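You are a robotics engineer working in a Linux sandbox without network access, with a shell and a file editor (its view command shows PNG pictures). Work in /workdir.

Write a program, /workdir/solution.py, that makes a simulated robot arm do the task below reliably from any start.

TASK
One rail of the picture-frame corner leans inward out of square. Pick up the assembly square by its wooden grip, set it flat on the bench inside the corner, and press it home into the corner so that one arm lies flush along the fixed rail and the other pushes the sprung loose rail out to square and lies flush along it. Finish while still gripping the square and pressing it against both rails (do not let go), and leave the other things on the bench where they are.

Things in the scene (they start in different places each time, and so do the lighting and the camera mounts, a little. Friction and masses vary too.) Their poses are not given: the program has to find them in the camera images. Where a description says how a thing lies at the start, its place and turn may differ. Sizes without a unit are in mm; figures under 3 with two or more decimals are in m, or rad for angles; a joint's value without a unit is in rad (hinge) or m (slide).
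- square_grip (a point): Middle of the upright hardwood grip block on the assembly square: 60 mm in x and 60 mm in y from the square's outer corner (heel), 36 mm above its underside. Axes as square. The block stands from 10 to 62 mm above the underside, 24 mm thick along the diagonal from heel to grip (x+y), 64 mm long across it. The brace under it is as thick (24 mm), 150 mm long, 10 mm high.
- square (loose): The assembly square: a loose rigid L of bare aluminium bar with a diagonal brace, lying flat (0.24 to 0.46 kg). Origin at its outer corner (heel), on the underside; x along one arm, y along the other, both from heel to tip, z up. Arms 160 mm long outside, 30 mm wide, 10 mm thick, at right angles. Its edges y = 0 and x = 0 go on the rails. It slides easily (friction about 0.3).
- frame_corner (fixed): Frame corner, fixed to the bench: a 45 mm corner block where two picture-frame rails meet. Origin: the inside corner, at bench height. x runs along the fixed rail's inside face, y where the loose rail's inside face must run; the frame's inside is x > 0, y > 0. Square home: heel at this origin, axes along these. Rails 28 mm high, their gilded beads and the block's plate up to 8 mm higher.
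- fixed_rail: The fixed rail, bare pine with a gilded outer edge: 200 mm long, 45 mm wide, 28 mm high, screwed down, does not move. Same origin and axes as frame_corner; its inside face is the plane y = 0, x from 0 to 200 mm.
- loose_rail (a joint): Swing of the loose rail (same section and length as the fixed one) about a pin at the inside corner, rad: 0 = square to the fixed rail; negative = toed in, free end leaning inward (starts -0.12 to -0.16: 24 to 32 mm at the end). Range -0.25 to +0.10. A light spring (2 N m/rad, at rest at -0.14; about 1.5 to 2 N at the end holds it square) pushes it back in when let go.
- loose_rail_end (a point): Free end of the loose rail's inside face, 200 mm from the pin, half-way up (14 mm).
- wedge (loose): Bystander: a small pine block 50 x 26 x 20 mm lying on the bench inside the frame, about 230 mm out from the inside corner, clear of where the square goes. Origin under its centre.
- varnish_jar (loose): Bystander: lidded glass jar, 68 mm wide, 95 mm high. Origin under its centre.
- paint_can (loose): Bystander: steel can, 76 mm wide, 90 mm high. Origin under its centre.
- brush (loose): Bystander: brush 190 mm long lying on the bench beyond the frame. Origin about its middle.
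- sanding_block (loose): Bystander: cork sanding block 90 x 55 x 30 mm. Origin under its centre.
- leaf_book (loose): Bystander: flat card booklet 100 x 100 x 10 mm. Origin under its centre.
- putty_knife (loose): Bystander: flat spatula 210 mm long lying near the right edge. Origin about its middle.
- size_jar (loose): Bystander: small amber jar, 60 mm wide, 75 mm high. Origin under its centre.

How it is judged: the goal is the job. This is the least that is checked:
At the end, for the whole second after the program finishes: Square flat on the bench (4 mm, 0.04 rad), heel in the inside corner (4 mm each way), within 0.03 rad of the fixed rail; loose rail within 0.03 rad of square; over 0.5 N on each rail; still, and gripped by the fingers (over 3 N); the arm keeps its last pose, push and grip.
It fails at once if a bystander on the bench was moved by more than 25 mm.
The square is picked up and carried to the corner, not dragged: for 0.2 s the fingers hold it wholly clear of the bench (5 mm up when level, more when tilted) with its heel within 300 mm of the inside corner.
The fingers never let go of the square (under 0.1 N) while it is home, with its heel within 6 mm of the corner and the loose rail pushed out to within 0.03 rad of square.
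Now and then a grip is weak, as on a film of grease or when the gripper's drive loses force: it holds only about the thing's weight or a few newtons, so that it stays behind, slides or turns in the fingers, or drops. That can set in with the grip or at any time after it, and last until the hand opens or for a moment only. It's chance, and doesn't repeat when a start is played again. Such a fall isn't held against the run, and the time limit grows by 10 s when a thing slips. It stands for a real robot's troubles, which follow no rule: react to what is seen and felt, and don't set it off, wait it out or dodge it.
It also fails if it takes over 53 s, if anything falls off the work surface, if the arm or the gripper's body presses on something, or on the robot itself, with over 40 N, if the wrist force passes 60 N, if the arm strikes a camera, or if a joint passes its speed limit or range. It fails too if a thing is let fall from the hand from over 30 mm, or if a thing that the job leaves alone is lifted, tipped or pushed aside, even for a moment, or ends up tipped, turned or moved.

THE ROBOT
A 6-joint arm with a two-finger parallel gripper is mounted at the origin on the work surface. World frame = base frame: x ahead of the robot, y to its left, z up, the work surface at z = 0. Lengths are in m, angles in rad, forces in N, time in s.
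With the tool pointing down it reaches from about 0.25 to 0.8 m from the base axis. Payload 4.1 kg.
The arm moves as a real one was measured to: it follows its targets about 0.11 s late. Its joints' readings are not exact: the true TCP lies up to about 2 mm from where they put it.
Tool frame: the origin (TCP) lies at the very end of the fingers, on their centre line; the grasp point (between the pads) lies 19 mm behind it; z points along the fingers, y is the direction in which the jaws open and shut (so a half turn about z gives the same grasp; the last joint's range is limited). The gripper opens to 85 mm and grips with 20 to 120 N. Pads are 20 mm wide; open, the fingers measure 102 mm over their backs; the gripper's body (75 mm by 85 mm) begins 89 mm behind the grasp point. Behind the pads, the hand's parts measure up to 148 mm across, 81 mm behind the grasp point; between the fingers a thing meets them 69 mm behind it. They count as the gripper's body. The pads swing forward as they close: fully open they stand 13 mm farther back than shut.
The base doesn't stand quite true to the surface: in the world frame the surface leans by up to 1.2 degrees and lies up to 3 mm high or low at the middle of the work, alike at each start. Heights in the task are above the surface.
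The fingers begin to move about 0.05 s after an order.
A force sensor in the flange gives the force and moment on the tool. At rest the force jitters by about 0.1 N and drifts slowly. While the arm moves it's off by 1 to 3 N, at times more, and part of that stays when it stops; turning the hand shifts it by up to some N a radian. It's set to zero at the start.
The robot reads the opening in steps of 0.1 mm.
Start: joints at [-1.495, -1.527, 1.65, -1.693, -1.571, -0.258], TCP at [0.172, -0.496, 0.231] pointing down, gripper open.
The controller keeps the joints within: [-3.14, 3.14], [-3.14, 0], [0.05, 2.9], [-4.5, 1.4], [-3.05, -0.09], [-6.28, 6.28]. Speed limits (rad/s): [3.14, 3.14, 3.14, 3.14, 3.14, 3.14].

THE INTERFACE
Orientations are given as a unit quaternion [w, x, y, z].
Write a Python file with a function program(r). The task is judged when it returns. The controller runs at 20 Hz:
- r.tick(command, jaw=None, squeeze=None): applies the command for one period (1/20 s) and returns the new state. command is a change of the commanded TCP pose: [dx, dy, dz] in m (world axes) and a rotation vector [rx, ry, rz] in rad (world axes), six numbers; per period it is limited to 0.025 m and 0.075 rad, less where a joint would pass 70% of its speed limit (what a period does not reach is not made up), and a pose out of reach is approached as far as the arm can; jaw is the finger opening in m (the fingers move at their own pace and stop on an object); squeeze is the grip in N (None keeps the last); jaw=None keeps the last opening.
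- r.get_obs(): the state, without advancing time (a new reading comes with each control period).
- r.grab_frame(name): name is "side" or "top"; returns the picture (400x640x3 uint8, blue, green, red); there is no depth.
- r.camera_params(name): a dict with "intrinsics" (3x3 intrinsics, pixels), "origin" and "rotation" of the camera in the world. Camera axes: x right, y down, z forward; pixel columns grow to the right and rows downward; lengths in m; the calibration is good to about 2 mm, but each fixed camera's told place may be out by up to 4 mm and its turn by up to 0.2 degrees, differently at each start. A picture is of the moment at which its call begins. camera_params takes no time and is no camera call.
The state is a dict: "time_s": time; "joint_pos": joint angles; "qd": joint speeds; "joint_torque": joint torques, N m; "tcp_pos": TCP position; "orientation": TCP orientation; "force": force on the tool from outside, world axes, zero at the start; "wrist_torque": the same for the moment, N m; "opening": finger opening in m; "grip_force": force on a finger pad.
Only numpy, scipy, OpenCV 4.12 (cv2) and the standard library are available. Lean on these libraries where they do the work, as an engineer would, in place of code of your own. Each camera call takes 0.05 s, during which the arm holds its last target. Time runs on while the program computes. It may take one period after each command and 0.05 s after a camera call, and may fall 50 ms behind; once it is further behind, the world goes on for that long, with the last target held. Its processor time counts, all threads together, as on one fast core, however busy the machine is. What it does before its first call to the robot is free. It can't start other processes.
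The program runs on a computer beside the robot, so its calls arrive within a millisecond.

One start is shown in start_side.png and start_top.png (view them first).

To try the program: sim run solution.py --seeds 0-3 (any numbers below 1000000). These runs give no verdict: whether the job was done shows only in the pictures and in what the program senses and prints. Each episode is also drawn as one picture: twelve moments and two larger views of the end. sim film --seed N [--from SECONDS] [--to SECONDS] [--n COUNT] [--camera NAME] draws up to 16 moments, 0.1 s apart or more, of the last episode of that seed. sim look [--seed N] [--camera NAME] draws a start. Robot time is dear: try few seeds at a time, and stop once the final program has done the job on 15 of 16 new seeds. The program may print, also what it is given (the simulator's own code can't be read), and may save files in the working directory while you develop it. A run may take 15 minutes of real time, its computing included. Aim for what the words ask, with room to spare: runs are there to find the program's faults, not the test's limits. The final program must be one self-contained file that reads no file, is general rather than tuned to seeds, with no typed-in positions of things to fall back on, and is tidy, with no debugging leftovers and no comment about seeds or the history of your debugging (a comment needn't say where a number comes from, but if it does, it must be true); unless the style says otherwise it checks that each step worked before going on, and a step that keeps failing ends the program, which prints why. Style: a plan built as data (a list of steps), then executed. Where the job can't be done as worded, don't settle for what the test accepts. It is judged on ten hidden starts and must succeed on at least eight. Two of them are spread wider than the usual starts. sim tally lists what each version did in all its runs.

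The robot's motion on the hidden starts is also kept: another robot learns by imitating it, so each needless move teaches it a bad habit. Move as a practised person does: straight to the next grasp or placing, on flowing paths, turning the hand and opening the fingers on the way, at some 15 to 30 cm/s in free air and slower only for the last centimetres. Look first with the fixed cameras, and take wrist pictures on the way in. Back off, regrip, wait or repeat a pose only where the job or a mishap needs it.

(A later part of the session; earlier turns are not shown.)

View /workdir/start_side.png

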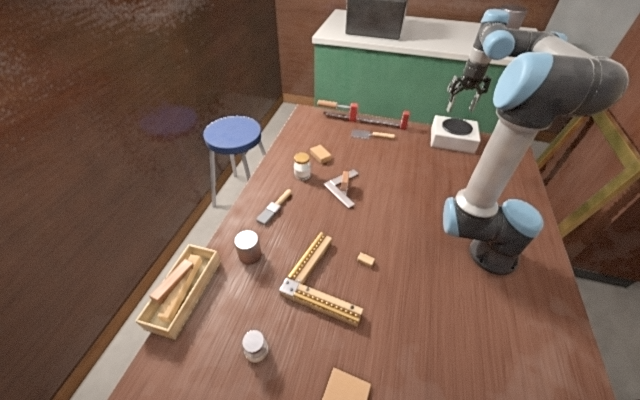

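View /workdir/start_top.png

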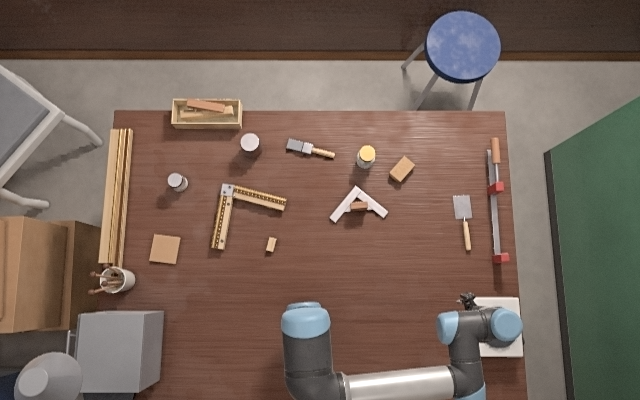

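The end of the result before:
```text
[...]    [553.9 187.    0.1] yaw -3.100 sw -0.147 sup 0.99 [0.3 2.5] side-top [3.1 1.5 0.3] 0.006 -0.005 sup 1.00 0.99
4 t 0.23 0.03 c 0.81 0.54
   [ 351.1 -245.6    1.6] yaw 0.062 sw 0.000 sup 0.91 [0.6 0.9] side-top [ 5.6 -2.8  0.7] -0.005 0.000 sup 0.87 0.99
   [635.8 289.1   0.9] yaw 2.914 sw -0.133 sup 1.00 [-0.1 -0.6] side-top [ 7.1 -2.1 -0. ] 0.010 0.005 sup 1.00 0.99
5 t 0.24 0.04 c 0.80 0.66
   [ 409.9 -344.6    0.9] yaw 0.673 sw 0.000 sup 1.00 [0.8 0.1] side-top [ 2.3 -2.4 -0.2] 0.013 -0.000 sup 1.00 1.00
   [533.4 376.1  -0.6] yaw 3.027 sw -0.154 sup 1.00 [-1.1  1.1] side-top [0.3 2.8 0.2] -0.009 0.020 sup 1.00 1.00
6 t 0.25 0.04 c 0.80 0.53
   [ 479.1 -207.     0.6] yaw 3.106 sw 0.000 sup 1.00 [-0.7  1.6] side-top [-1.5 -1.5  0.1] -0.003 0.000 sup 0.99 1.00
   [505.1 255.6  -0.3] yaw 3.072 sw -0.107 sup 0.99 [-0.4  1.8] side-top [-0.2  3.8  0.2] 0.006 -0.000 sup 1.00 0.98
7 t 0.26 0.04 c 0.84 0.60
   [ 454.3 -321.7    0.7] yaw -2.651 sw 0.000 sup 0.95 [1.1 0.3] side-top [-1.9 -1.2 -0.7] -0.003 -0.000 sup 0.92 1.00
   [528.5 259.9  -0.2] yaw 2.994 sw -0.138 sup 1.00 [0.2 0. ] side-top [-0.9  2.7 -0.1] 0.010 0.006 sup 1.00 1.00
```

```bash
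cd /workdir; cat > p_motion.py <<'E'


# ---------------------------------------------------------------- motion

DT = 0.05
CRUISE, ACCELERATION, TURN_RATE = 0.28, 0.7, 1.25


class StepFailed(Exception):
    """A step's check did not hold; the message says what was found."""


class Arm:
    """The robot, with the pose it was last told to take."""

    def __init__(self, r):
        self.r = r
        self.state = r.get_obs()
        self.target = self.pose

    @property
    def pose(self):
        return Pose(np.array(self.state["tcp_pos"]),
                    Rotation.from_quat(self.state["orientation"], scalar_first=True))

    def step(self, target=None, jaw=None, squeeze=None):
        target = self.target if target is None else target
        change = np.r_[target.pos - self.target.pos, (target.rot * self.target.rot.inv()).as_rotvec()]
        self.state = self.r.tick(change, jaw=jaw, squeeze=squeeze)
        self.target = target

    def wrist_angle_after(self, position, turn):
        """About where the last joint stands with the hand moved to position and turned by turn."""
        here = self.target.pos
        swing = np.arctan2(position[1], position[0]) - np.arctan2(here[1], here[0])
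        return self.state["joint_pos"][5] + swing - turn


def rounded(points, radius):
    """Points about 1 mm apart along a polyline with rounded corners, and their distances along it."""
    dense = [points[0]]
    t = np.linspace(0, 1, 30)[:, None]
    for i in range(1, len(points) - 1):
        corner, ends = points[i], []
        for j in (i - 1, i + 1):
            leg = points[j] - corner
            share = 1.0 if j in (0, len(points) - 1) else 0.5
            ends.append(corner + leg * min(share, radius / (np.linalg.norm(leg) + 1e-9)))
        dense.extend((1 - t) ** 2 * ends[0] + 2 * t * (1 - t) * corner + t ** 2 * ends[1])
    dense = np.vstack([dense, points[-1]])
    distance = np.r_[0, np.cumsum(np.linalg.norm(np.diff(dense, axis=0), axis=1) + 1e-9)]
    even = np.linspace(0, distance[-1], int(distance[-1] / 0.001) + 10)
    return np.column_stack([np.interp(even, distance, axis) for axis in dense.T]), even


def sweep(start, vias, goal, turn=0.0, turn_above=-np.inf, radius=0.06, end_speed=0.0):
    """One pose per period along a flowing path.

    The hand turns by turn about the vertical, and takes the goal's tilt, while above turn_above.
    """
    points, distance = rounded([start.pos, *vias, goal.pos], radius)
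    step = distance[1]
    free = distance[points[:, 2] >= min(turn_above, points[:, 2].max() - 0.005)]
    u = ramp(distance, free[0], free[-1])
    turning = np.cumsum(np.minimum(np.minimum(u, 1 - u), 0.15))
    turned = turning / turning[-1]
    tilt = (goal.rot * (about_z(turn) * start.rot).inv()).as_rotvec()
    angle_per_m = np.gradient(turned, step) * np.hypot(turn, np.linalg.norm(tilt))

    speed = np.minimum(CRUISE, TURN_RATE / (angle_per_m + 1e-9))
    speed = np.minimum(speed, 0.04 + 4 * (distance[-1] - distance))  # ease into the goal
    speed[0], speed[-1] = 0, end_speed
    gain = 2 * ACCELERATION * distance
    speed = np.sqrt(np.maximum(0, np.minimum(
        gain + np.minimum.accumulate(speed ** 2 - gain),
        np.minimum.accumulate((speed ** 2 + gain)[::-1])[::-1] - gain)))
    time = np.r_[0, np.cumsum(2 * step / (speed[1:] + speed[:-1]))]

    ticks = np.linspace(0, time[-1], int(np.ceil(time[-1] / DT)) + 1)[1:]
    positions = np.column_stack([np.interp(ticks, time, axis) for axis in points.T])
    return [Pose(position, Rotation.from_rotvec(share * tilt) * about_z(share * turn) * start.rot)
            for position, share in zip(positions, np.interp(ticks, time, turned))]


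def at_height(position, z):
    return np.array([position[0], position[1], z])
E
cat > p_exp.py <<'E'

import pickle
def program(r):
    L=[]
    arm=Arm(r); ph=[""]
    st=arm.step
    def step(*a,**k):
        st(*a,**k); L.append(dict(arm.state,ph=ph[0],cmd=arm.target.pos,cq=arm.target.rot.as_quat(scalar_first=True)))
    V=[View(r,"top"),View(r,"side")]
    s=fit(V,fit(V[:1],SQUARE_SILHOUETTE.search(V[0].material_maps(.01)[0])[1]).pose,reaches=(2.5,2)).pose
    f=fit(V,FRAME_SILHOUETTE.search(V[0].material_maps(.028)[1])[1],RAIL_REST).pose
    s=Pose(s.pos,about_z(s.yaw));f=Pose(f.pos,about_z(f.yaw))
    G=[Pose(np.array([.06,.06,.023]),about_z(a)*Rotation.from_rotvec([np.pi,0,0])) for a in(-np.pi/4,3*np.pi/4)]
    g=min(G,key=lambda g:abs(wrap((s@g).yaw-arm.target.yaw)));h=s@g
    ph[0]="reach"
    for p in sweep(arm.target,[at_height(h.pos,.15)],h,wrap(h.yaw-arm.target.yaw),.1,.08):step(p,jaw=.065)
    ph[0]="grip"
    for i in range(16):step(jaw=0,squeeze=40)
    e=f@Pose(np.array([.044,.016,.02]),about_z(0))@g
    ph[0]="carry"
    for p in sweep(arm.target,[at_height(h.pos,.145),at_height(e.pos,.145)],e,wrap(e.yaw-h.yaw),.12,end_speed=.02):step(p)
    f0=np.mean([l["force"] for l in L[-3:]],0)
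    def go(d,v,thr,name,n=150):
        ph[0]=name
        for i in range(n):
            step(Pose(arm.target.pos+d*v*DT,arm.target.rot))
            if -(arm.state["force"]-f0)@d>thr:break
        ph[0]=name+"_h"
        for i in range(8):step()
    go(-UP,.012,4,"down")
    d={n:r.grab_frame(n) for n in("top","side")}
    while (arm.state["force"]-f0)[2]>8: step(Pose(arm.target.pos+UP*.0001,arm.target.rot))
    go(f.rot.apply([0,-1,0]),.012,6,"y");go(f.rot.apply([-1,0,0]),.015,14,"x")
    d2={n:r.grab_frame(n) for n in("top","side")}
    pickle.dump(dict(L=L,f=f.yaw,fp=f.pos,d=d,d2=d2,f0=f0),open("data/exp.pkl","wb"))
E
cat p_vision.py p_motion.py p_exp.py > exp.py; sim run exp.py --seeds 0
cat > a.py <<'E'
import pickle,numpy as np
from scipy.spatial.transform import Rotation as R
np.set_printoptions(precision=2,suppress=True,linewidth=200,floatmode="fixed",sign=" ")
D=pickle.load(open("data/exp.pkl","rb"));Ri=R.from_rotvec([0,0,-D["f"]])
for i,l in enumerate(D["L"]):
    if l["ph"] in("reach","carry","x","y","down") and i%3 and D["L"][i+4]["ph"]==l["ph"]:continue
    e=(R.from_quat(l["orientation"],scalar_first=True)*R.from_quat(l["cq"],scalar_first=True).inv()).as_rotvec()
    print("%.2f %-6s"%(l["time_s"],l["ph"]),Ri.apply(l["tcp_pos"]-D["fp"])*1e3,Ri.apply(l["cmd"]-l["tcp_pos"])*1e3,"%.3f"%e[2],Ri.apply(l["force"]),Ri.apply(l["wrist_torque"]),"%.1f %.1f q6 %.2f"%(l["opening"]*1e3,l["grip_force"],l["joint_pos"][5]))
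E
python3 a.py
```

```text
seed 0: ran (15.03 s, 0.18 s of it while the program computed)
  peaks (forces smoothed over 0.04 s; joint_speed as a share of its limit): {'wrist_N': 40.9, 'joint_speed': 0.45}
seed 0 drawn, picture: /workdir/pics/film_9_0.png
1 run
0.33 reach  [ 321.06  701.76  231.52] [-0.49 -0.69 -0.19] 0.000 [ 0.22 -0.02 -0.09] [ 0.01 -0.02  0.01] 85.4 0.0 q6 -0.26
0.48 reach  [ 318.44  698.18  230.46] [-5.45 -7.33 -1.89] 0.004 [ 0.52  0.97 -0.45] [ 0.08 -0.09  0.02] 65.6 0.0 q6 -0.25
0.63 reach  [ 307.62  683.78  226.59] [-11.38 -15.50  -4.10] 0.029 [ 1.26  0.38 -0.32] [ 0.10 -0.09 -0.03] 65.0 0.0 q6 -0.20
0.78 reach  [ 287.87  657.39  219.49] [-15.52 -21.31  -5.67] 0.076 [ 1.30  0.46  0.34] [ 0.04 -0.03  0.01] 65.0 0.0 q6 -0.08
0.93 reach  [ 263.80  625.03  210.82] [-15.86 -21.85  -5.86] 0.084 [-0.87  0.65 -1.42] [ 0.02  0.03 -0.00] 65.0 0.0 q6 0.12
1.08 reach  [ 239.39  592.15  201.98] [-15.87 -21.87  -5.88] 0.084 [-1.37 -0.52  0.31] [ 0.01  0.06 -0.02] 65.0 0.0 q6 0.32
1.23 reach  [ 214.99  559.27  193.12] [-15.87 -21.88  -5.89] 0.084 [-2.61  0.45 -0.42] [ 0.03  0.08 -0.00] 65.0 0.0 q6 0.53
1.38 reach  [ 190.57  526.40  184.25] [-15.87 -21.92  -5.88] 0.084 [-3.69 -0.60 -0.01] [ 0.03  0.11  0.02] 65.0 0.0 q6 0.75
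1.53 reach  [ 166.19  493.50  175.39] [-15.90 -21.92  -5.89] 0.085 [-3.07  1.06 -0.49] [ 0.05  0.13  0.01] 65.0 0.0 q6 0.96
1.68 reach  [ 141.82  460.75  166.10] [-15.33 -21.25  -8.87] 0.085 [-4.51  2.04  0.23] [ 0.06  0.18  0.01] 65.0 0.0 q6 1.17
1.83 reach  [ 119.25  430.53  149.08] [-11.75 -16.61 -18.38] 0.067 [-5.67  1.76  0.91] [ 0.00  0.23 -0.00] 65.0 0.0 q6 1.37
1.98 reach  [ 103.59  409.44  117.80] [ -5.04  -7.58 -25.83] 0.016 [-6.65  2.42  0.63] [-0.01  0.28  0.02] 65.0 0.0 q6 1.50
2.13 reach  [  98.07  401.44   79.42] [ -0.48  -0.88 -21.30] 0.002 [-5.90  2.32 -0.24] [ 0.05  0.24  0.03] 65.0 0.0 q6 1.53
2.28 reach  [  97.72  400.52   50.85] [ -0.13   0.04 -12.37] 0.000 [-6.03  2.01 -0.24] [ 0.07  0.19  0.03] 65.0 0.0 q6 1.53
2.38 reach  [  97.71  400.50   38.92] [-0.12  0.06 -8.31] 0.000 [-5.58  3.21 -0.96] [ 0.11  0.19  0.01] 65.0 0.0 q6 1.53
2.43 reach  [  97.71  400.50   34.50] [-0.12  0.06 -6.81] 0.000 [-5.92  2.78 -0.51] [ 0.10  0.19  0.00] 65.0 0.0 q6 1.53
2.48 reach  [  97.69  400.51   30.89] [-0.10  0.05 -5.43] -0.000 [-5.83  3.19 -0.46] [ 0.11  0.19  0.02] 65.0 0.0 q6 1.53
2.53 reach  [  97.68  400.52   28.09] [-0.09  0.04 -3.55] -0.000 [-5.03  3.31  0.07] [ 0.10  0.22  0.01] 65.0 0.0 q6 1.53
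2.58 grip   [  97.68  400.52   26.10] [-0.09  0.04 -1.56] -0.000 [-6.23  2.71 -0.28] [ 0.09  0.23  0.01] 65.0 0.0 q6 1.53
2.63 grip   [  97.72  400.49   25.04] [-0.13  0.07 -0.51] -0.000 [-6.00  2.75 -0.20] [ 0.11  0.21  0.02] 59.1 0.0 q6 1.53
2.68 grip   [  97.68  400.51   24.66] [-0.09  0.05 -0.13] -0.000 [-6.16  2.94 -0.21] [ 0.10  0.20  0.01] 51.6 0.0 q6 1.53
2.73 grip   [  97.64  400.53   24.56] [-0.05  0.03 -0.02] -0.000 [-6.05  2.78 -0.19] [ 0.11  0.21  0.03] 44.1 0.0 q6 1.53
2.78 grip   [  97.61  400.55   24.53] [-0.02  0.01  0.00] -0.000 [-6.42  2.78 -0.40] [ 0.11  0.20  0.03] 36.6 0.0 q6 1.53
2.83 grip   [  97.60  400.56   24.53] [-0.01  0.01  0.00] -0.000 [-6.23  2.85  0.08] [ 0.12  0.21  0.02] 29.1 0.0 q6 1.53
2.88 grip   [  97.60  400.56   24.61] [-0.01 -0.00 -0.08] -0.000 [-5.16  2.50  3.21] [-0.19 -0.34  0.02] 22.4 42.2 q6 1.53
2.93 grip   [  97.48  400.61   24.73] [ 0.11 -0.05 -0.19] 0.000 [-5.77  2.44  3.06] [-0.04 -0.03  0.01] 22.4 42.3 q6 1.53
2.98 grip   [  97.48  400.61   24.72] [ 0.11 -0.05 -0.19] 0.000 [-5.63  2.33  3.33] [-0.03 -0.05  0.01] 22.4 42.3 q6 1.53
3.03 grip   [  97.48  400.61   24.72] [ 0.11 -0.05 -0.19] 0.000 [-5.69  2.58  2.97] [-0.04 -0.05  0.01] 22.4 42.3 q6 1.53
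3.08 grip   [  97.48  400.61   24.72] [ 0.11 -0.05 -0.19] 0.000 [-5.68  2.57  3.10] [-0.04 -0.05  0.02] 22.4 42.3 q6 1.53
3.13 grip   [  97.48  400.61   24.72] [ 0.11 -0.05 -0.19] 0.000 [-5.45  2.33  3.05] [-0.03 -0.06  0.03] 22.4 42.3 q6 1.53
3.18 grip   [  97.48  400.61   24.72] [ 0.11 -0.05 -0.19] 0.000 [-5.63  2.46  3.06] [-0.04 -0.05  0.02] 22.4 42.3 q6 1.53
3.23 grip   [  97.48  400.61   24.72] [ 0.11 -0.05 -0.19] 0.000 [-5.57  2.56  2.84] [-0.04 -0.05  0.01] 22.4 42.3 q6 1.53
3.28 grip   [  97.48  400.61   24.72] [ 0.11 -0.05 -0.19] 0.000 [-5.41  2.50  3.26] [-0.04 -0.06  0.02] 22.4 42.3 q6 1.53
3.33 grip   [  97.48  400.61   24.72] [ 0.11 -0.05 -0.19] 0.000 [-5.60  2.34  3.24] [-0.03 -0.07  0.03] 22.4 42.3 q6 1.53
3.48 carry  [  98.01  400.34   25.98] [-0.42  0.22  6.36] -0.000 [-5.69  2.44 -5.52] [ 0.07  0.15  0.03] 22.4 41.5 q6 1.53
3.63 carry  [  98.11  400.30   39.07] [-0.52  0.26 16.67] -0.000 [-5.50  3.41 -7.28] [ 0.09  0.15  0.01] 22.4 41.5 q6 1.53
3.78 carry  [  97.95  400.37   67.70] [-0.35 -0.15 26.24] -0.000 [-6.13  3.51 -5.12] [ 0.11  0.17  0.01] 22.4 41.5 q6 1.53
3.93 carry  [  97.63  396.45  107.14] [  0.28 -12.11  24.39] -0.010 [-4.96  4.69 -5.04] [ 0.46  0.14  0.02] 22.4 41.5 q6 1.54
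4.08 carry  [  97.79  371.44  137.23] [  0.88 -25.59   8.00] -0.093 [-6.47  5.06 -2.35] [ 0.30  0.16  0.00] 22.4 41.6 q6 1.53
4.23 carry  [  98.81  331.66  144.65] [  0.68 -27.15   0.72] -0.121 [-5.24  3.44 -3.70] [ 0.08  0.13 -0.01] 22.4 41.6 q6 1.45
4.38 carry  [  99.72  290.37  145.04] [  0.58 -27.18   0.33] -0.123 [-2.27  1.00 -4.80] [ 0.06  0.09 -0.00] 22.4 41.6 q6 1.34
4.53 carry  [ 100.58  249.07  145.02] [  0.54 -27.21   0.35] -0.123 [-3.26 -0.48 -5.31] [ 0.03  0.08  0.01] 22.4 41.6 q6 1.23
4.68 carry  [ 101.40  207.78  145.02] [  0.54 -27.26   0.35] -0.123 [-1.77  2.53 -3.73] [ 0.03  0.03 -0.01] 22.4 41.6 q6 1.13
4.83 carry  [ 102.24  166.49  144.99] [  0.51 -27.30   0.38] -0.123 [-0.73  0.37 -5.05] [ 0.03 -0.02 -0.01] 22.4 41.6 q6 1.02
4.98 carry  [ 102.87  125.29  143.57] [  0.68 -26.24  -6.87] -0.095 [-0.57 -0.02 -2.26] [-0.02 -0.07  0.01] 22.4 41.6 q6 0.92
5.13 carry  [ 103.35   90.09  125.57] [  0.62 -12.59 -22.83] -0.015 [ 2.51 -1.03 -3.88] [-0.36 -0.09 -0.00] 22.4 41.6 q6 0.88
5.28 carry  [ 104.20   77.10   90.86] [ -0.20  -1.10 -18.92] -0.000 [ 0.74 -0.26 -5.68] [-0.13 -0.08  0.02] 22.4 41.5 q6 0.89
5.43 carry  [ 104.48   76.07   65.06] [ -0.48  -0.07 -10.63] 0.000 [ 1.38  0.39 -5.32] [ 0.06 -0.07  0.01] 22.4 41.5 q6 0.90
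5.48 carry  [ 104.48   76.06   59.22] [-0.48 -0.06 -8.65] 0.000 [ 1.47  0.55 -4.97] [ 0.05 -0.07  0.01] 22.4 41.5 q6 0.90
5.53 carry  [ 104.46   76.06   54.42] [-0.46 -0.06 -7.02] 0.000 [ 1.13  0.42 -4.72] [ 0.04 -0.07 -0.00] 22.4 41.5 q6 0.90
5.58 carry  [ 104.45   76.06   50.48] [-0.45 -0.06 -5.68] 0.000 [ 1.72  0.26 -4.44] [ 0.04 -0.07  0.01] 22.4 41.5 q6 0.90
5.63 carry  [ 104.43   76.06   47.34] [-0.43 -0.06 -4.34] 0.000 [ 2.08  0.00 -4.61] [ 0.04 -0.09  0.01] 22.4 41.5 q6 0.90
5.73 down   [ 104.45   76.06   43.16] [-0.45 -0.06 -1.36] -0.000 [ 0.84  0.39 -3.91] [ 0.05 -0.08 -0.01] 22.4 41.5 q6 0.90
5.88 down   [ 104.35   76.05   40.81] [-0.35 -0.05 -0.81] -0.000 [ 1.18  0.20 -3.98] [ 0.04 -0.06 -0.00] 22.4 41.5 q6 0.90
6.03 down   [ 104.33   76.05   39.01] [-0.33 -0.05 -0.81] -0.000 [ 1.27 -0.07 -4.23] [ 0.03 -0.07  0.01] 22.4 41.5 q6 0.90
6.18 down   [ 104.33   76.05   37.22] [-0.33 -0.05 -0.82] -0.000 [ 1.43  0.01 -4.13] [ 0.04 -0.07  0.00] 22.4 41.5 q6 0.90
6.33 down   [ 104.33   76.05   35.41] [-0.33 -0.05 -0.81] -0.000 [ 1.34  0.09 -4.23] [ 0.04 -0.08 -0.00] 22.4 41.5 q6 0.90
6.48 down   [ 104.33   76.05   33.61] [-0.33 -0.05 -0.81] -0.000 [ 1.59  0.10 -4.07] [ 0.03 -0.06  0.00] 22.4 41.5 q6 0.90
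6.63 down   [ 104.33   76.05   31.82] [-0.33 -0.05 -0.82] -0.000 [ 1.65 -0.05 -4.01] [ 0.04 -0.08 -0.00] 22.4 41.5 q6 0.90
6.78 down   [ 104.33   76.05   30.02] [-0.33 -0.05 -0.82] -0.000 [ 1.85  0.00 -4.17] [ 0.02 -0.09  0.01] 22.4 41.5 q6 0.90
6.93 down   [ 104.33   76.05   28.22] [-0.33 -0.05 -0.82] -0.000 [ 1.62 -0.19 -3.85] [ 0.01 -0.09  0.00] 22.4 41.5 q6 0.90
7.08 down   [ 104.33   76.04   26.42] [-0.33 -0.04 -0.82] 0.000 [ 1.41  0.02 -4.32] [ 0.04 -0.09 -0.00] 22.4 41.5 q6 0.90
7.23 down   [ 104.33   76.05   24.62] [-0.33 -0.05 -0.82] -0.000 [ 1.48 -0.44 -4.23] [ 0.01 -0.07 -0.00] 22.4 41.5 q6 0.90
7.28 down   [ 104.33   76.05   24.02] [-0.33 -0.05 -0.82] -0.000 [ 1.19 -0.22 -4.22] [ 0.03 -0.08  0.01] 22.4 41.5 q6 0.90
7.33 down   [ 104.33   76.05   23.42] [-0.33 -0.05 -0.82] -0.000 [ 1.38  0.15 -4.49] [ 0.04 -0.07  0.02] 22.4 41.5 q6 0.90
7.38 down   [ 104.32   76.05   22.84] [-0.32 -0.05 -0.84] -0.000 [ 0.96  0.46 -2.99] [ 0.04 -0.14  0.01] 22.4 41.6 q6 0.90
7.43 down   [ 104.22   76.05   22.33] [-0.22 -0.05 -0.93] -0.000 [ 0.63  0.70 -0.41] [ 0.07 -0.21  0.03] 22.4 41.9 q6 0.90
7.48 down_h [ 104.05   75.95   22.05] [-0.05  0.05 -0.65] 0.000 [ 4.28 -0.71 11.67] [-0.02 -1.85 -0.04] 22.4 42.7 q6 0.90
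7.53 down_h [ 103.99   75.92   22.01] [ 0.01  0.08 -0.61] 0.000 [ 6.59 -0.09 15.23] [ 0.24 -2.58 -0.04] 22.4 42.8 q6 0.90
7.58 down_h [ 103.96   75.90   21.99] [ 0.04  0.10 -0.59] 0.000 [ 6.39 -0.10 14.62] [ 0.27 -2.46 -0.01] 22.4 42.8 q6 0.90
7.63 down_h [ 103.95   75.91   21.99] [ 0.05  0.09 -0.59] 0.000 [  6.52   0.07  14.66] [ 0.29 -2.47 -0.03] 22.4 42.7 q6 0.90
7.68 down_h [ 103.95   75.90   21.99] [ 0.05  0.10 -0.59] 0.000 [  6.63   0.10  14.50] [ 0.29 -2.47 -0.04] 22.4 42.7 q6 0.90
7.73 down_h [ 103.95   75.90   22.00] [ 0.05  0.10 -0.60] 0.000 [ 6.47 -0.10 14.51] [ 0.28 -2.49 -0.02] 22.4 42.7 q6 0.90
7.78 down_h [ 103.95   75.90   22.00] [ 0.05  0.10 -0.60] 0.000 [ 6.47 -0.04 14.02] [ 0.28 -2.46 -0.02] 22.4 42.7 q6 0.90
7.83 down_h [ 103.95   75.90   22.00] [ 0.05  0.10 -0.60] 0.000 [  6.68   0.07  14.53] [ 0.28 -2.49 -0.03] 22.4 42.7 q6 0.90
7.98 down_h [ 103.95   75.90   22.00] [ 0.05  0.10 -0.50] 0.000 [  6.31   0.02  13.89] [ 0.29 -2.43 -0.02] 22.4 42.7 q6 0.90
8.03 down_h [ 103.96   75.91   22.01] [ 0.04  0.09 -0.41] 0.000 [  5.92   0.23  12.51] [ 0.25 -2.22 -0.04] 22.4 42.7 q6 0.90
8.08 down_h [ 103.98   75.92   22.03] [ 0.02  0.08 -0.33] 0.000 [ 4.93 -0.09 10.89] [ 0.20 -1.99 -0.01] 22.4 42.6 q6 0.90
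8.13 down_h [ 103.99   75.93   22.05] [ 0.01  0.07 -0.25] 0.000 [ 4.21 -0.01  8.96] [ 0.16 -1.73 -0.02] 22.4 42.5 q6 0.90
8.18 down_h [ 104.00   75.93   22.08] [-0.00  0.07 -0.18] 0.000 [ 3.65  0.07  7.66] [ 0.12 -1.50 -0.02] 22.4 42.4 q6 0.90
8.23 down_h [ 104.02   75.94   22.10] [-0.02  0.06 -0.10] 0.000 [ 2.98 -0.09  6.12] [ 0.11 -1.24 -0.01] 22.4 42.4 q6 0.90
8.28 down_h [ 104.04   75.95   22.12] [-0.04  0.05 -0.02] 0.000 [ 2.65  0.03  4.30] [ 0.06 -1.01  0.00] 22.4 42.3 q6 0.90
8.33 down_h [ 104.05   75.96   22.15] [-0.05  0.04  0.05] 0.000 [ 1.88  0.33  2.86] [ 0.05 -0.77  0.01] 22.4 42.2 q6 0.90
8.38 y      [ 104.07   75.96   22.18] [-0.07 -0.56  0.02] 0.000 [ 1.72  0.33  1.51] [ 0.15 -0.57  0.04] 22.4 42.1 q6 0.90
8.53 y      [ 104.07   74.90   22.17] [-0.07 -1.30  0.03] -0.000 [ 1.17  1.12  0.69] [ 0.38 -0.42  0.07] 22.4 42.0 q6 0.90
8.68 y      [ 104.08   73.13   22.16] [-0.08 -1.33  0.04] -0.000 [ 1.39  1.66  0.30] [ 0.38 -0.43  0.07] 22.4 42.0 q6 0.90
8.83 y      [ 104.09   71.33   22.14] [-0.09 -1.33  0.06] -0.000 [ 1.46  1.49  0.21] [ 0.36 -0.41  0.06] 22.4 42.0 q6 0.90
8.98 y      [ 104.09   69.53   22.13] [-0.09 -1.33  0.07] -0.000 [ 1.58  1.92  0.59] [ 0.35 -0.42  0.06] 22.4 42.0 q6 0.91
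9.13 y      [ 104.10   67.72   22.12] [-0.10 -1.32  0.08] -0.000 [ 1.55  1.76  0.17] [ 0.34 -0.40  0.07] 22.4 42.0 q6 0.91
9.28 y      [ 104.11   65.92   22.11] [-0.11 -1.32  0.09] -0.000 [ 1.37  1.62  0.24] [ 0.33 -0.40  0.06] 22.4 42.0 q6 0.91
9.43 y      [ 104.12   64.12   22.10] [-0.12 -1.32  0.10] -0.000 [ 1.38  1.55 -0.15] [ 0.31 -0.39  0.05] 22.4 42.0 q6 0.92
9.53 y      [ 104.13   62.91   22.10] [-0.13 -1.31  0.10] -0.000 [ 0.94  1.57 -0.83] [ 0.34 -0.36  0.05] 22.4 42.0 q6 0.92
9.58 y      [ 104.13   62.31   22.09] [-0.13 -1.31  0.11] -0.000 [ 1.35  1.60 -0.49] [ 0.31 -0.37  0.03] 22.4 42.0 q6 0.92
9.63 y      [ 104.12   61.78   22.09] [-0.12 -1.38  0.11] -0.000 [ 0.75  3.58 -0.66] [ 0.91 -0.29  0.15] 22.4 41.9 q6 0.92
9.68 y      [ 104.05   61.46   22.10] [-0.05 -1.66  0.10] -0.000 [ 0.50  6.67  0.41] [ 1.76 -0.26  0.26] 22.4 42.0 q6 0.92
9.73 y_h    [ 103.96   61.17   22.14] [ 0.04 -1.37  0.06] -0.000 [ 0.59  9.05  1.04] [ 2.51 -0.28  0.35] 22.4 42.0 q6 0.92
9.78 y_h    [ 103.91   61.03   22.16] [ 0.09 -1.23  0.04] -0.000 [  0.63  10.44   1.34] [ 2.86 -0.31  0.41] 22.4 42.0 q6 0.92
9.83 y_h    [ 103.89   60.98   22.17] [ 0.11 -1.18  0.03] -0.000 [  0.66  10.89   1.75] [ 2.97 -0.31  0.42] 22.4 42.0 q6 0.93
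9.88 y_h    [ 103.88   60.97   22.17] [ 0.12 -1.17  0.03] -0.000 [  0.58  10.98   1.47] [ 2.99 -0.34  0.42] 22.4 42.0 q6 0.93
9.93 y_h    [ 103.89   60.97   22.17] [ 0.11 -1.17  0.03] -0.000 [  0.90  10.85   1.52] [ 3.00 -0.36  0.45] 22.4 42.0 q6 0.93
9.98 y_h    [ 103.88   60.97   22.17] [ 0.12 -1.17  0.03] -0.000 [  0.68  10.79   1.58] [ 3.01 -0.36  0.45] 22.4 42.0 q6 0.93
10.03 y_h    [ 103.88   60.97   22.17] [ 0.12 -1.17  0.03] -0.000 [  0.62  10.84   1.52] [ 3.00 -0.35  0.43] 22.4 42.0 q6 0.93
10.08 y_h    [ 103.88   60.97   22.17] [ 0.12 -1.17  0.03] -0.000 [  0.71  10.69   1.61] [ 3.00 -0.36  0.45] 22.4 42.0 q6 0.93
10.18 x      [ 103.68   60.98   22.11] [-1.18 -1.18  0.09] -0.000 [  2.68  10.54   1.21] [ 2.92 -0.93  0.48] 22.4 42.0 q6 0.93
10.33 x      [ 102.13   60.97   21.97] [-1.88 -1.17  0.23] -0.000 [  6.16  11.42   3.53] [ 3.18 -1.89  0.57] 22.4 42.4 q6 0.92
10.48 x      [ 99.91  60.97  21.96] [-1.91 -1.17  0.24] -0.000 [  6.22  10.80   3.49] [ 3.16 -1.89  0.59] 22.4 42.4 q6 0.92
10.63 x      [ 97.67  60.96  21.95] [-1.92 -1.16  0.25] -0.000 [  6.10  11.17   3.62] [ 3.13 -1.85  0.59] 22.4 42.4 q6 0.92
10.78 x      [ 95.42  60.96  21.94] [-1.92 -1.16  0.26] -0.000 [  6.71  11.19   3.44] [ 3.11 -1.86  0.58] 22.4 42.4 q6 0.92
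10.93 x      [ 93.17  60.96  21.94] [-1.92 -1.16  0.26] -0.000 [  6.27  10.85   2.71] [ 3.10 -1.84  0.57] 22.4 42.4 q6 0.92
11.08 x      [ 90.92  60.96  21.93] [-1.92 -1.16  0.27] -0.000 [  6.28  10.92   2.24] [ 3.08 -1.83  0.59] 22.4 42.4 q6 0.92
11.23 x      [ 88.68  60.95  21.92] [-1.93 -1.15  0.28] -0.000 [  6.54  10.31   2.32] [ 3.07 -1.82  0.58] 22.4 42.3 q6 0.92
11.38 x      [ 86.44  60.95  21.91] [-1.94 -1.15  0.29] -0.000 [  6.75  10.75   2.28] [ 3.05 -1.80  0.58] 22.4 42.3 q6 0.92
11.53 x      [ 84.19  60.95  21.90] [-1.94 -1.15  0.30] -0.000 [  6.40  10.53   2.42] [ 3.02 -1.79  0.58] 22.4 42.2 q6 0.92
11.68 x      [ 81.94  60.94  21.89] [-1.94 -1.14  0.31] -0.000 [  5.99  10.33   2.53] [ 3.01 -1.76  0.58] 22.4 42.2 q6 0.92
11.83 x      [ 79.74  60.94  21.88] [-1.99 -1.14  0.32] -0.000 [  6.87  10.44   2.32] [ 3.00 -1.94  0.56] 22.4 42.3 q6 0.92
11.98 x      [ 77.51  60.93  21.87] [-2.01 -1.13  0.33] -0.000 [  6.53  10.24   2.50] [ 2.98 -1.98  0.55] 22.4 42.3 q6 0.92
12.13 x      [ 75.28  60.93  21.86] [-2.03 -1.13  0.34] -0.000 [  7.09  10.30   2.18] [ 2.96 -2.01  0.55] 22.4 42.3 q6 0.92
12.28 x      [ 73.04  60.93  21.86] [-2.04 -1.13  0.34] -0.000 [  7.56  10.07   2.31] [ 2.94 -2.07  0.54] 22.4 42.3 q6 0.92
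12.43 x      [ 70.81  60.92  21.84] [-2.06 -1.12  0.36] -0.000 [ 7.95  9.92  2.56] [ 2.94 -2.12  0.52] 22.4 42.3 q6 0.92
12.58 x      [ 68.58  60.93  21.84] [-2.08 -1.13  0.36] -0.000 [ 7.47  9.82  2.48] [ 2.94 -2.13  0.51] 22.4 42.3 q6 0.92
12.73 x      [ 66.34  60.94  21.83] [-2.09 -1.14  0.37] -0.000 [  8.07  10.27   2.57] [ 2.98 -2.18  0.50] 22.4 42.3 q6 0.92
12.88 x      [ 64.11  60.95  21.82] [-2.11 -1.15  0.38] -0.000 [  8.23  10.13   2.93] [ 2.95 -2.28  0.49] 22.4 42.4 q6 0.92
13.03 x      [ 61.96  60.94  21.81] [-2.21 -1.14  0.39] -0.000 [  9.24  10.59   3.64] [ 3.01 -2.62  0.48] 22.4 42.5 q6 0.92
13.08 x      [ 61.23  60.93  21.80] [-2.23 -1.13  0.40] -0.000 [  9.18  10.29   3.93] [ 3.00 -2.65  0.49] 22.4 42.5 q6 0.91
13.13 x      [ 60.49  60.93  21.80] [-2.24 -1.13  0.40] -0.000 [  9.84  10.46   4.02] [ 3.02 -2.68  0.48] 22.4 42.5 q6 0.91
13.18 x      [ 59.80  60.93  21.78] [-2.30 -1.13  0.42] -0.000 [ 15.26  10.85   8.64] [ 3.18 -4.22  0.50] 22.4 43.1 q6 0.91
13.23 x      [ 59.53  60.94  21.76] [-2.78 -1.14  0.44] -0.000 [ 23.17  12.27  14.32] [ 3.56 -6.39  0.61] 22.4 43.9 q6 0.91
13.28 x_h    [ 59.31  60.95  21.76] [-2.56 -1.15  0.44] 0.000 [ 30.47  14.31  19.68] [ 3.99 -8.36  0.66] 22.4 44.5 q6 0.91
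13.33 x_h    [ 59.13  61.02  21.77] [-2.38 -1.22  0.43] 0.000 [ 32.87  15.11  20.86] [ 4.24 -8.96  0.60] 22.4 44.7 q6 0.91
13.38 x_h    [ 59.07  61.03  21.78] [-2.32 -1.23  0.42] 0.000 [ 33.28  15.22  21.03] [ 4.32 -9.08  0.61] 22.4 44.7 q6 0.91
13.43 x_h    [ 59.06  61.02  21.79] [-2.31 -1.22  0.41] 0.000 [ 33.84  15.34  21.21] [ 4.31 -9.15  0.62] 22.4 44.7 q6 0.91
13.48 x_h    [ 59.06  61.03  21.79] [-2.31 -1.23  0.41] 0.000 [ 33.79  15.29  20.94] [ 4.31 -9.17  0.63] 22.4 44.7 q6 0.91
13.53 x_h    [ 59.05  61.03  21.80] [-2.30 -1.23  0.40] 0.000 [ 33.56  15.36  20.87] [ 4.32 -9.15  0.61] 22.4 44.7 q6 0.91
13.58 x_h    [ 59.06  61.02  21.80] [-2.31 -1.22  0.40] 0.000 [ 33.71  15.28  21.05] [ 4.32 -9.15  0.61] 22.4 44.7 q6 0.91
13.63 x_h    [ 59.05  61.02  21.80] [-2.30 -1.22  0.40] 0.000 [ 33.66  15.36  21.07] [ 4.33 -9.16  0.61] 22.4 44.7 q6 0.91
```

View /workdir/pics/film_9_0.png

```bash
cd /workdir; python3 -c "
import pickle,cv2,numpy as np
D=pickle.load(open('data/exp.pkl','rb'))
cv2.imwrite('pics/r.png',np.vstack([np.hstack([cv2.resize(D[k][n][130:310,220:420],None,fx=4,fy=4,interpolation=cv2.INTER_CUBIC) for n in('top','side')]) for k in('d','d2')]))"
```

View /workdir/pics/r.png

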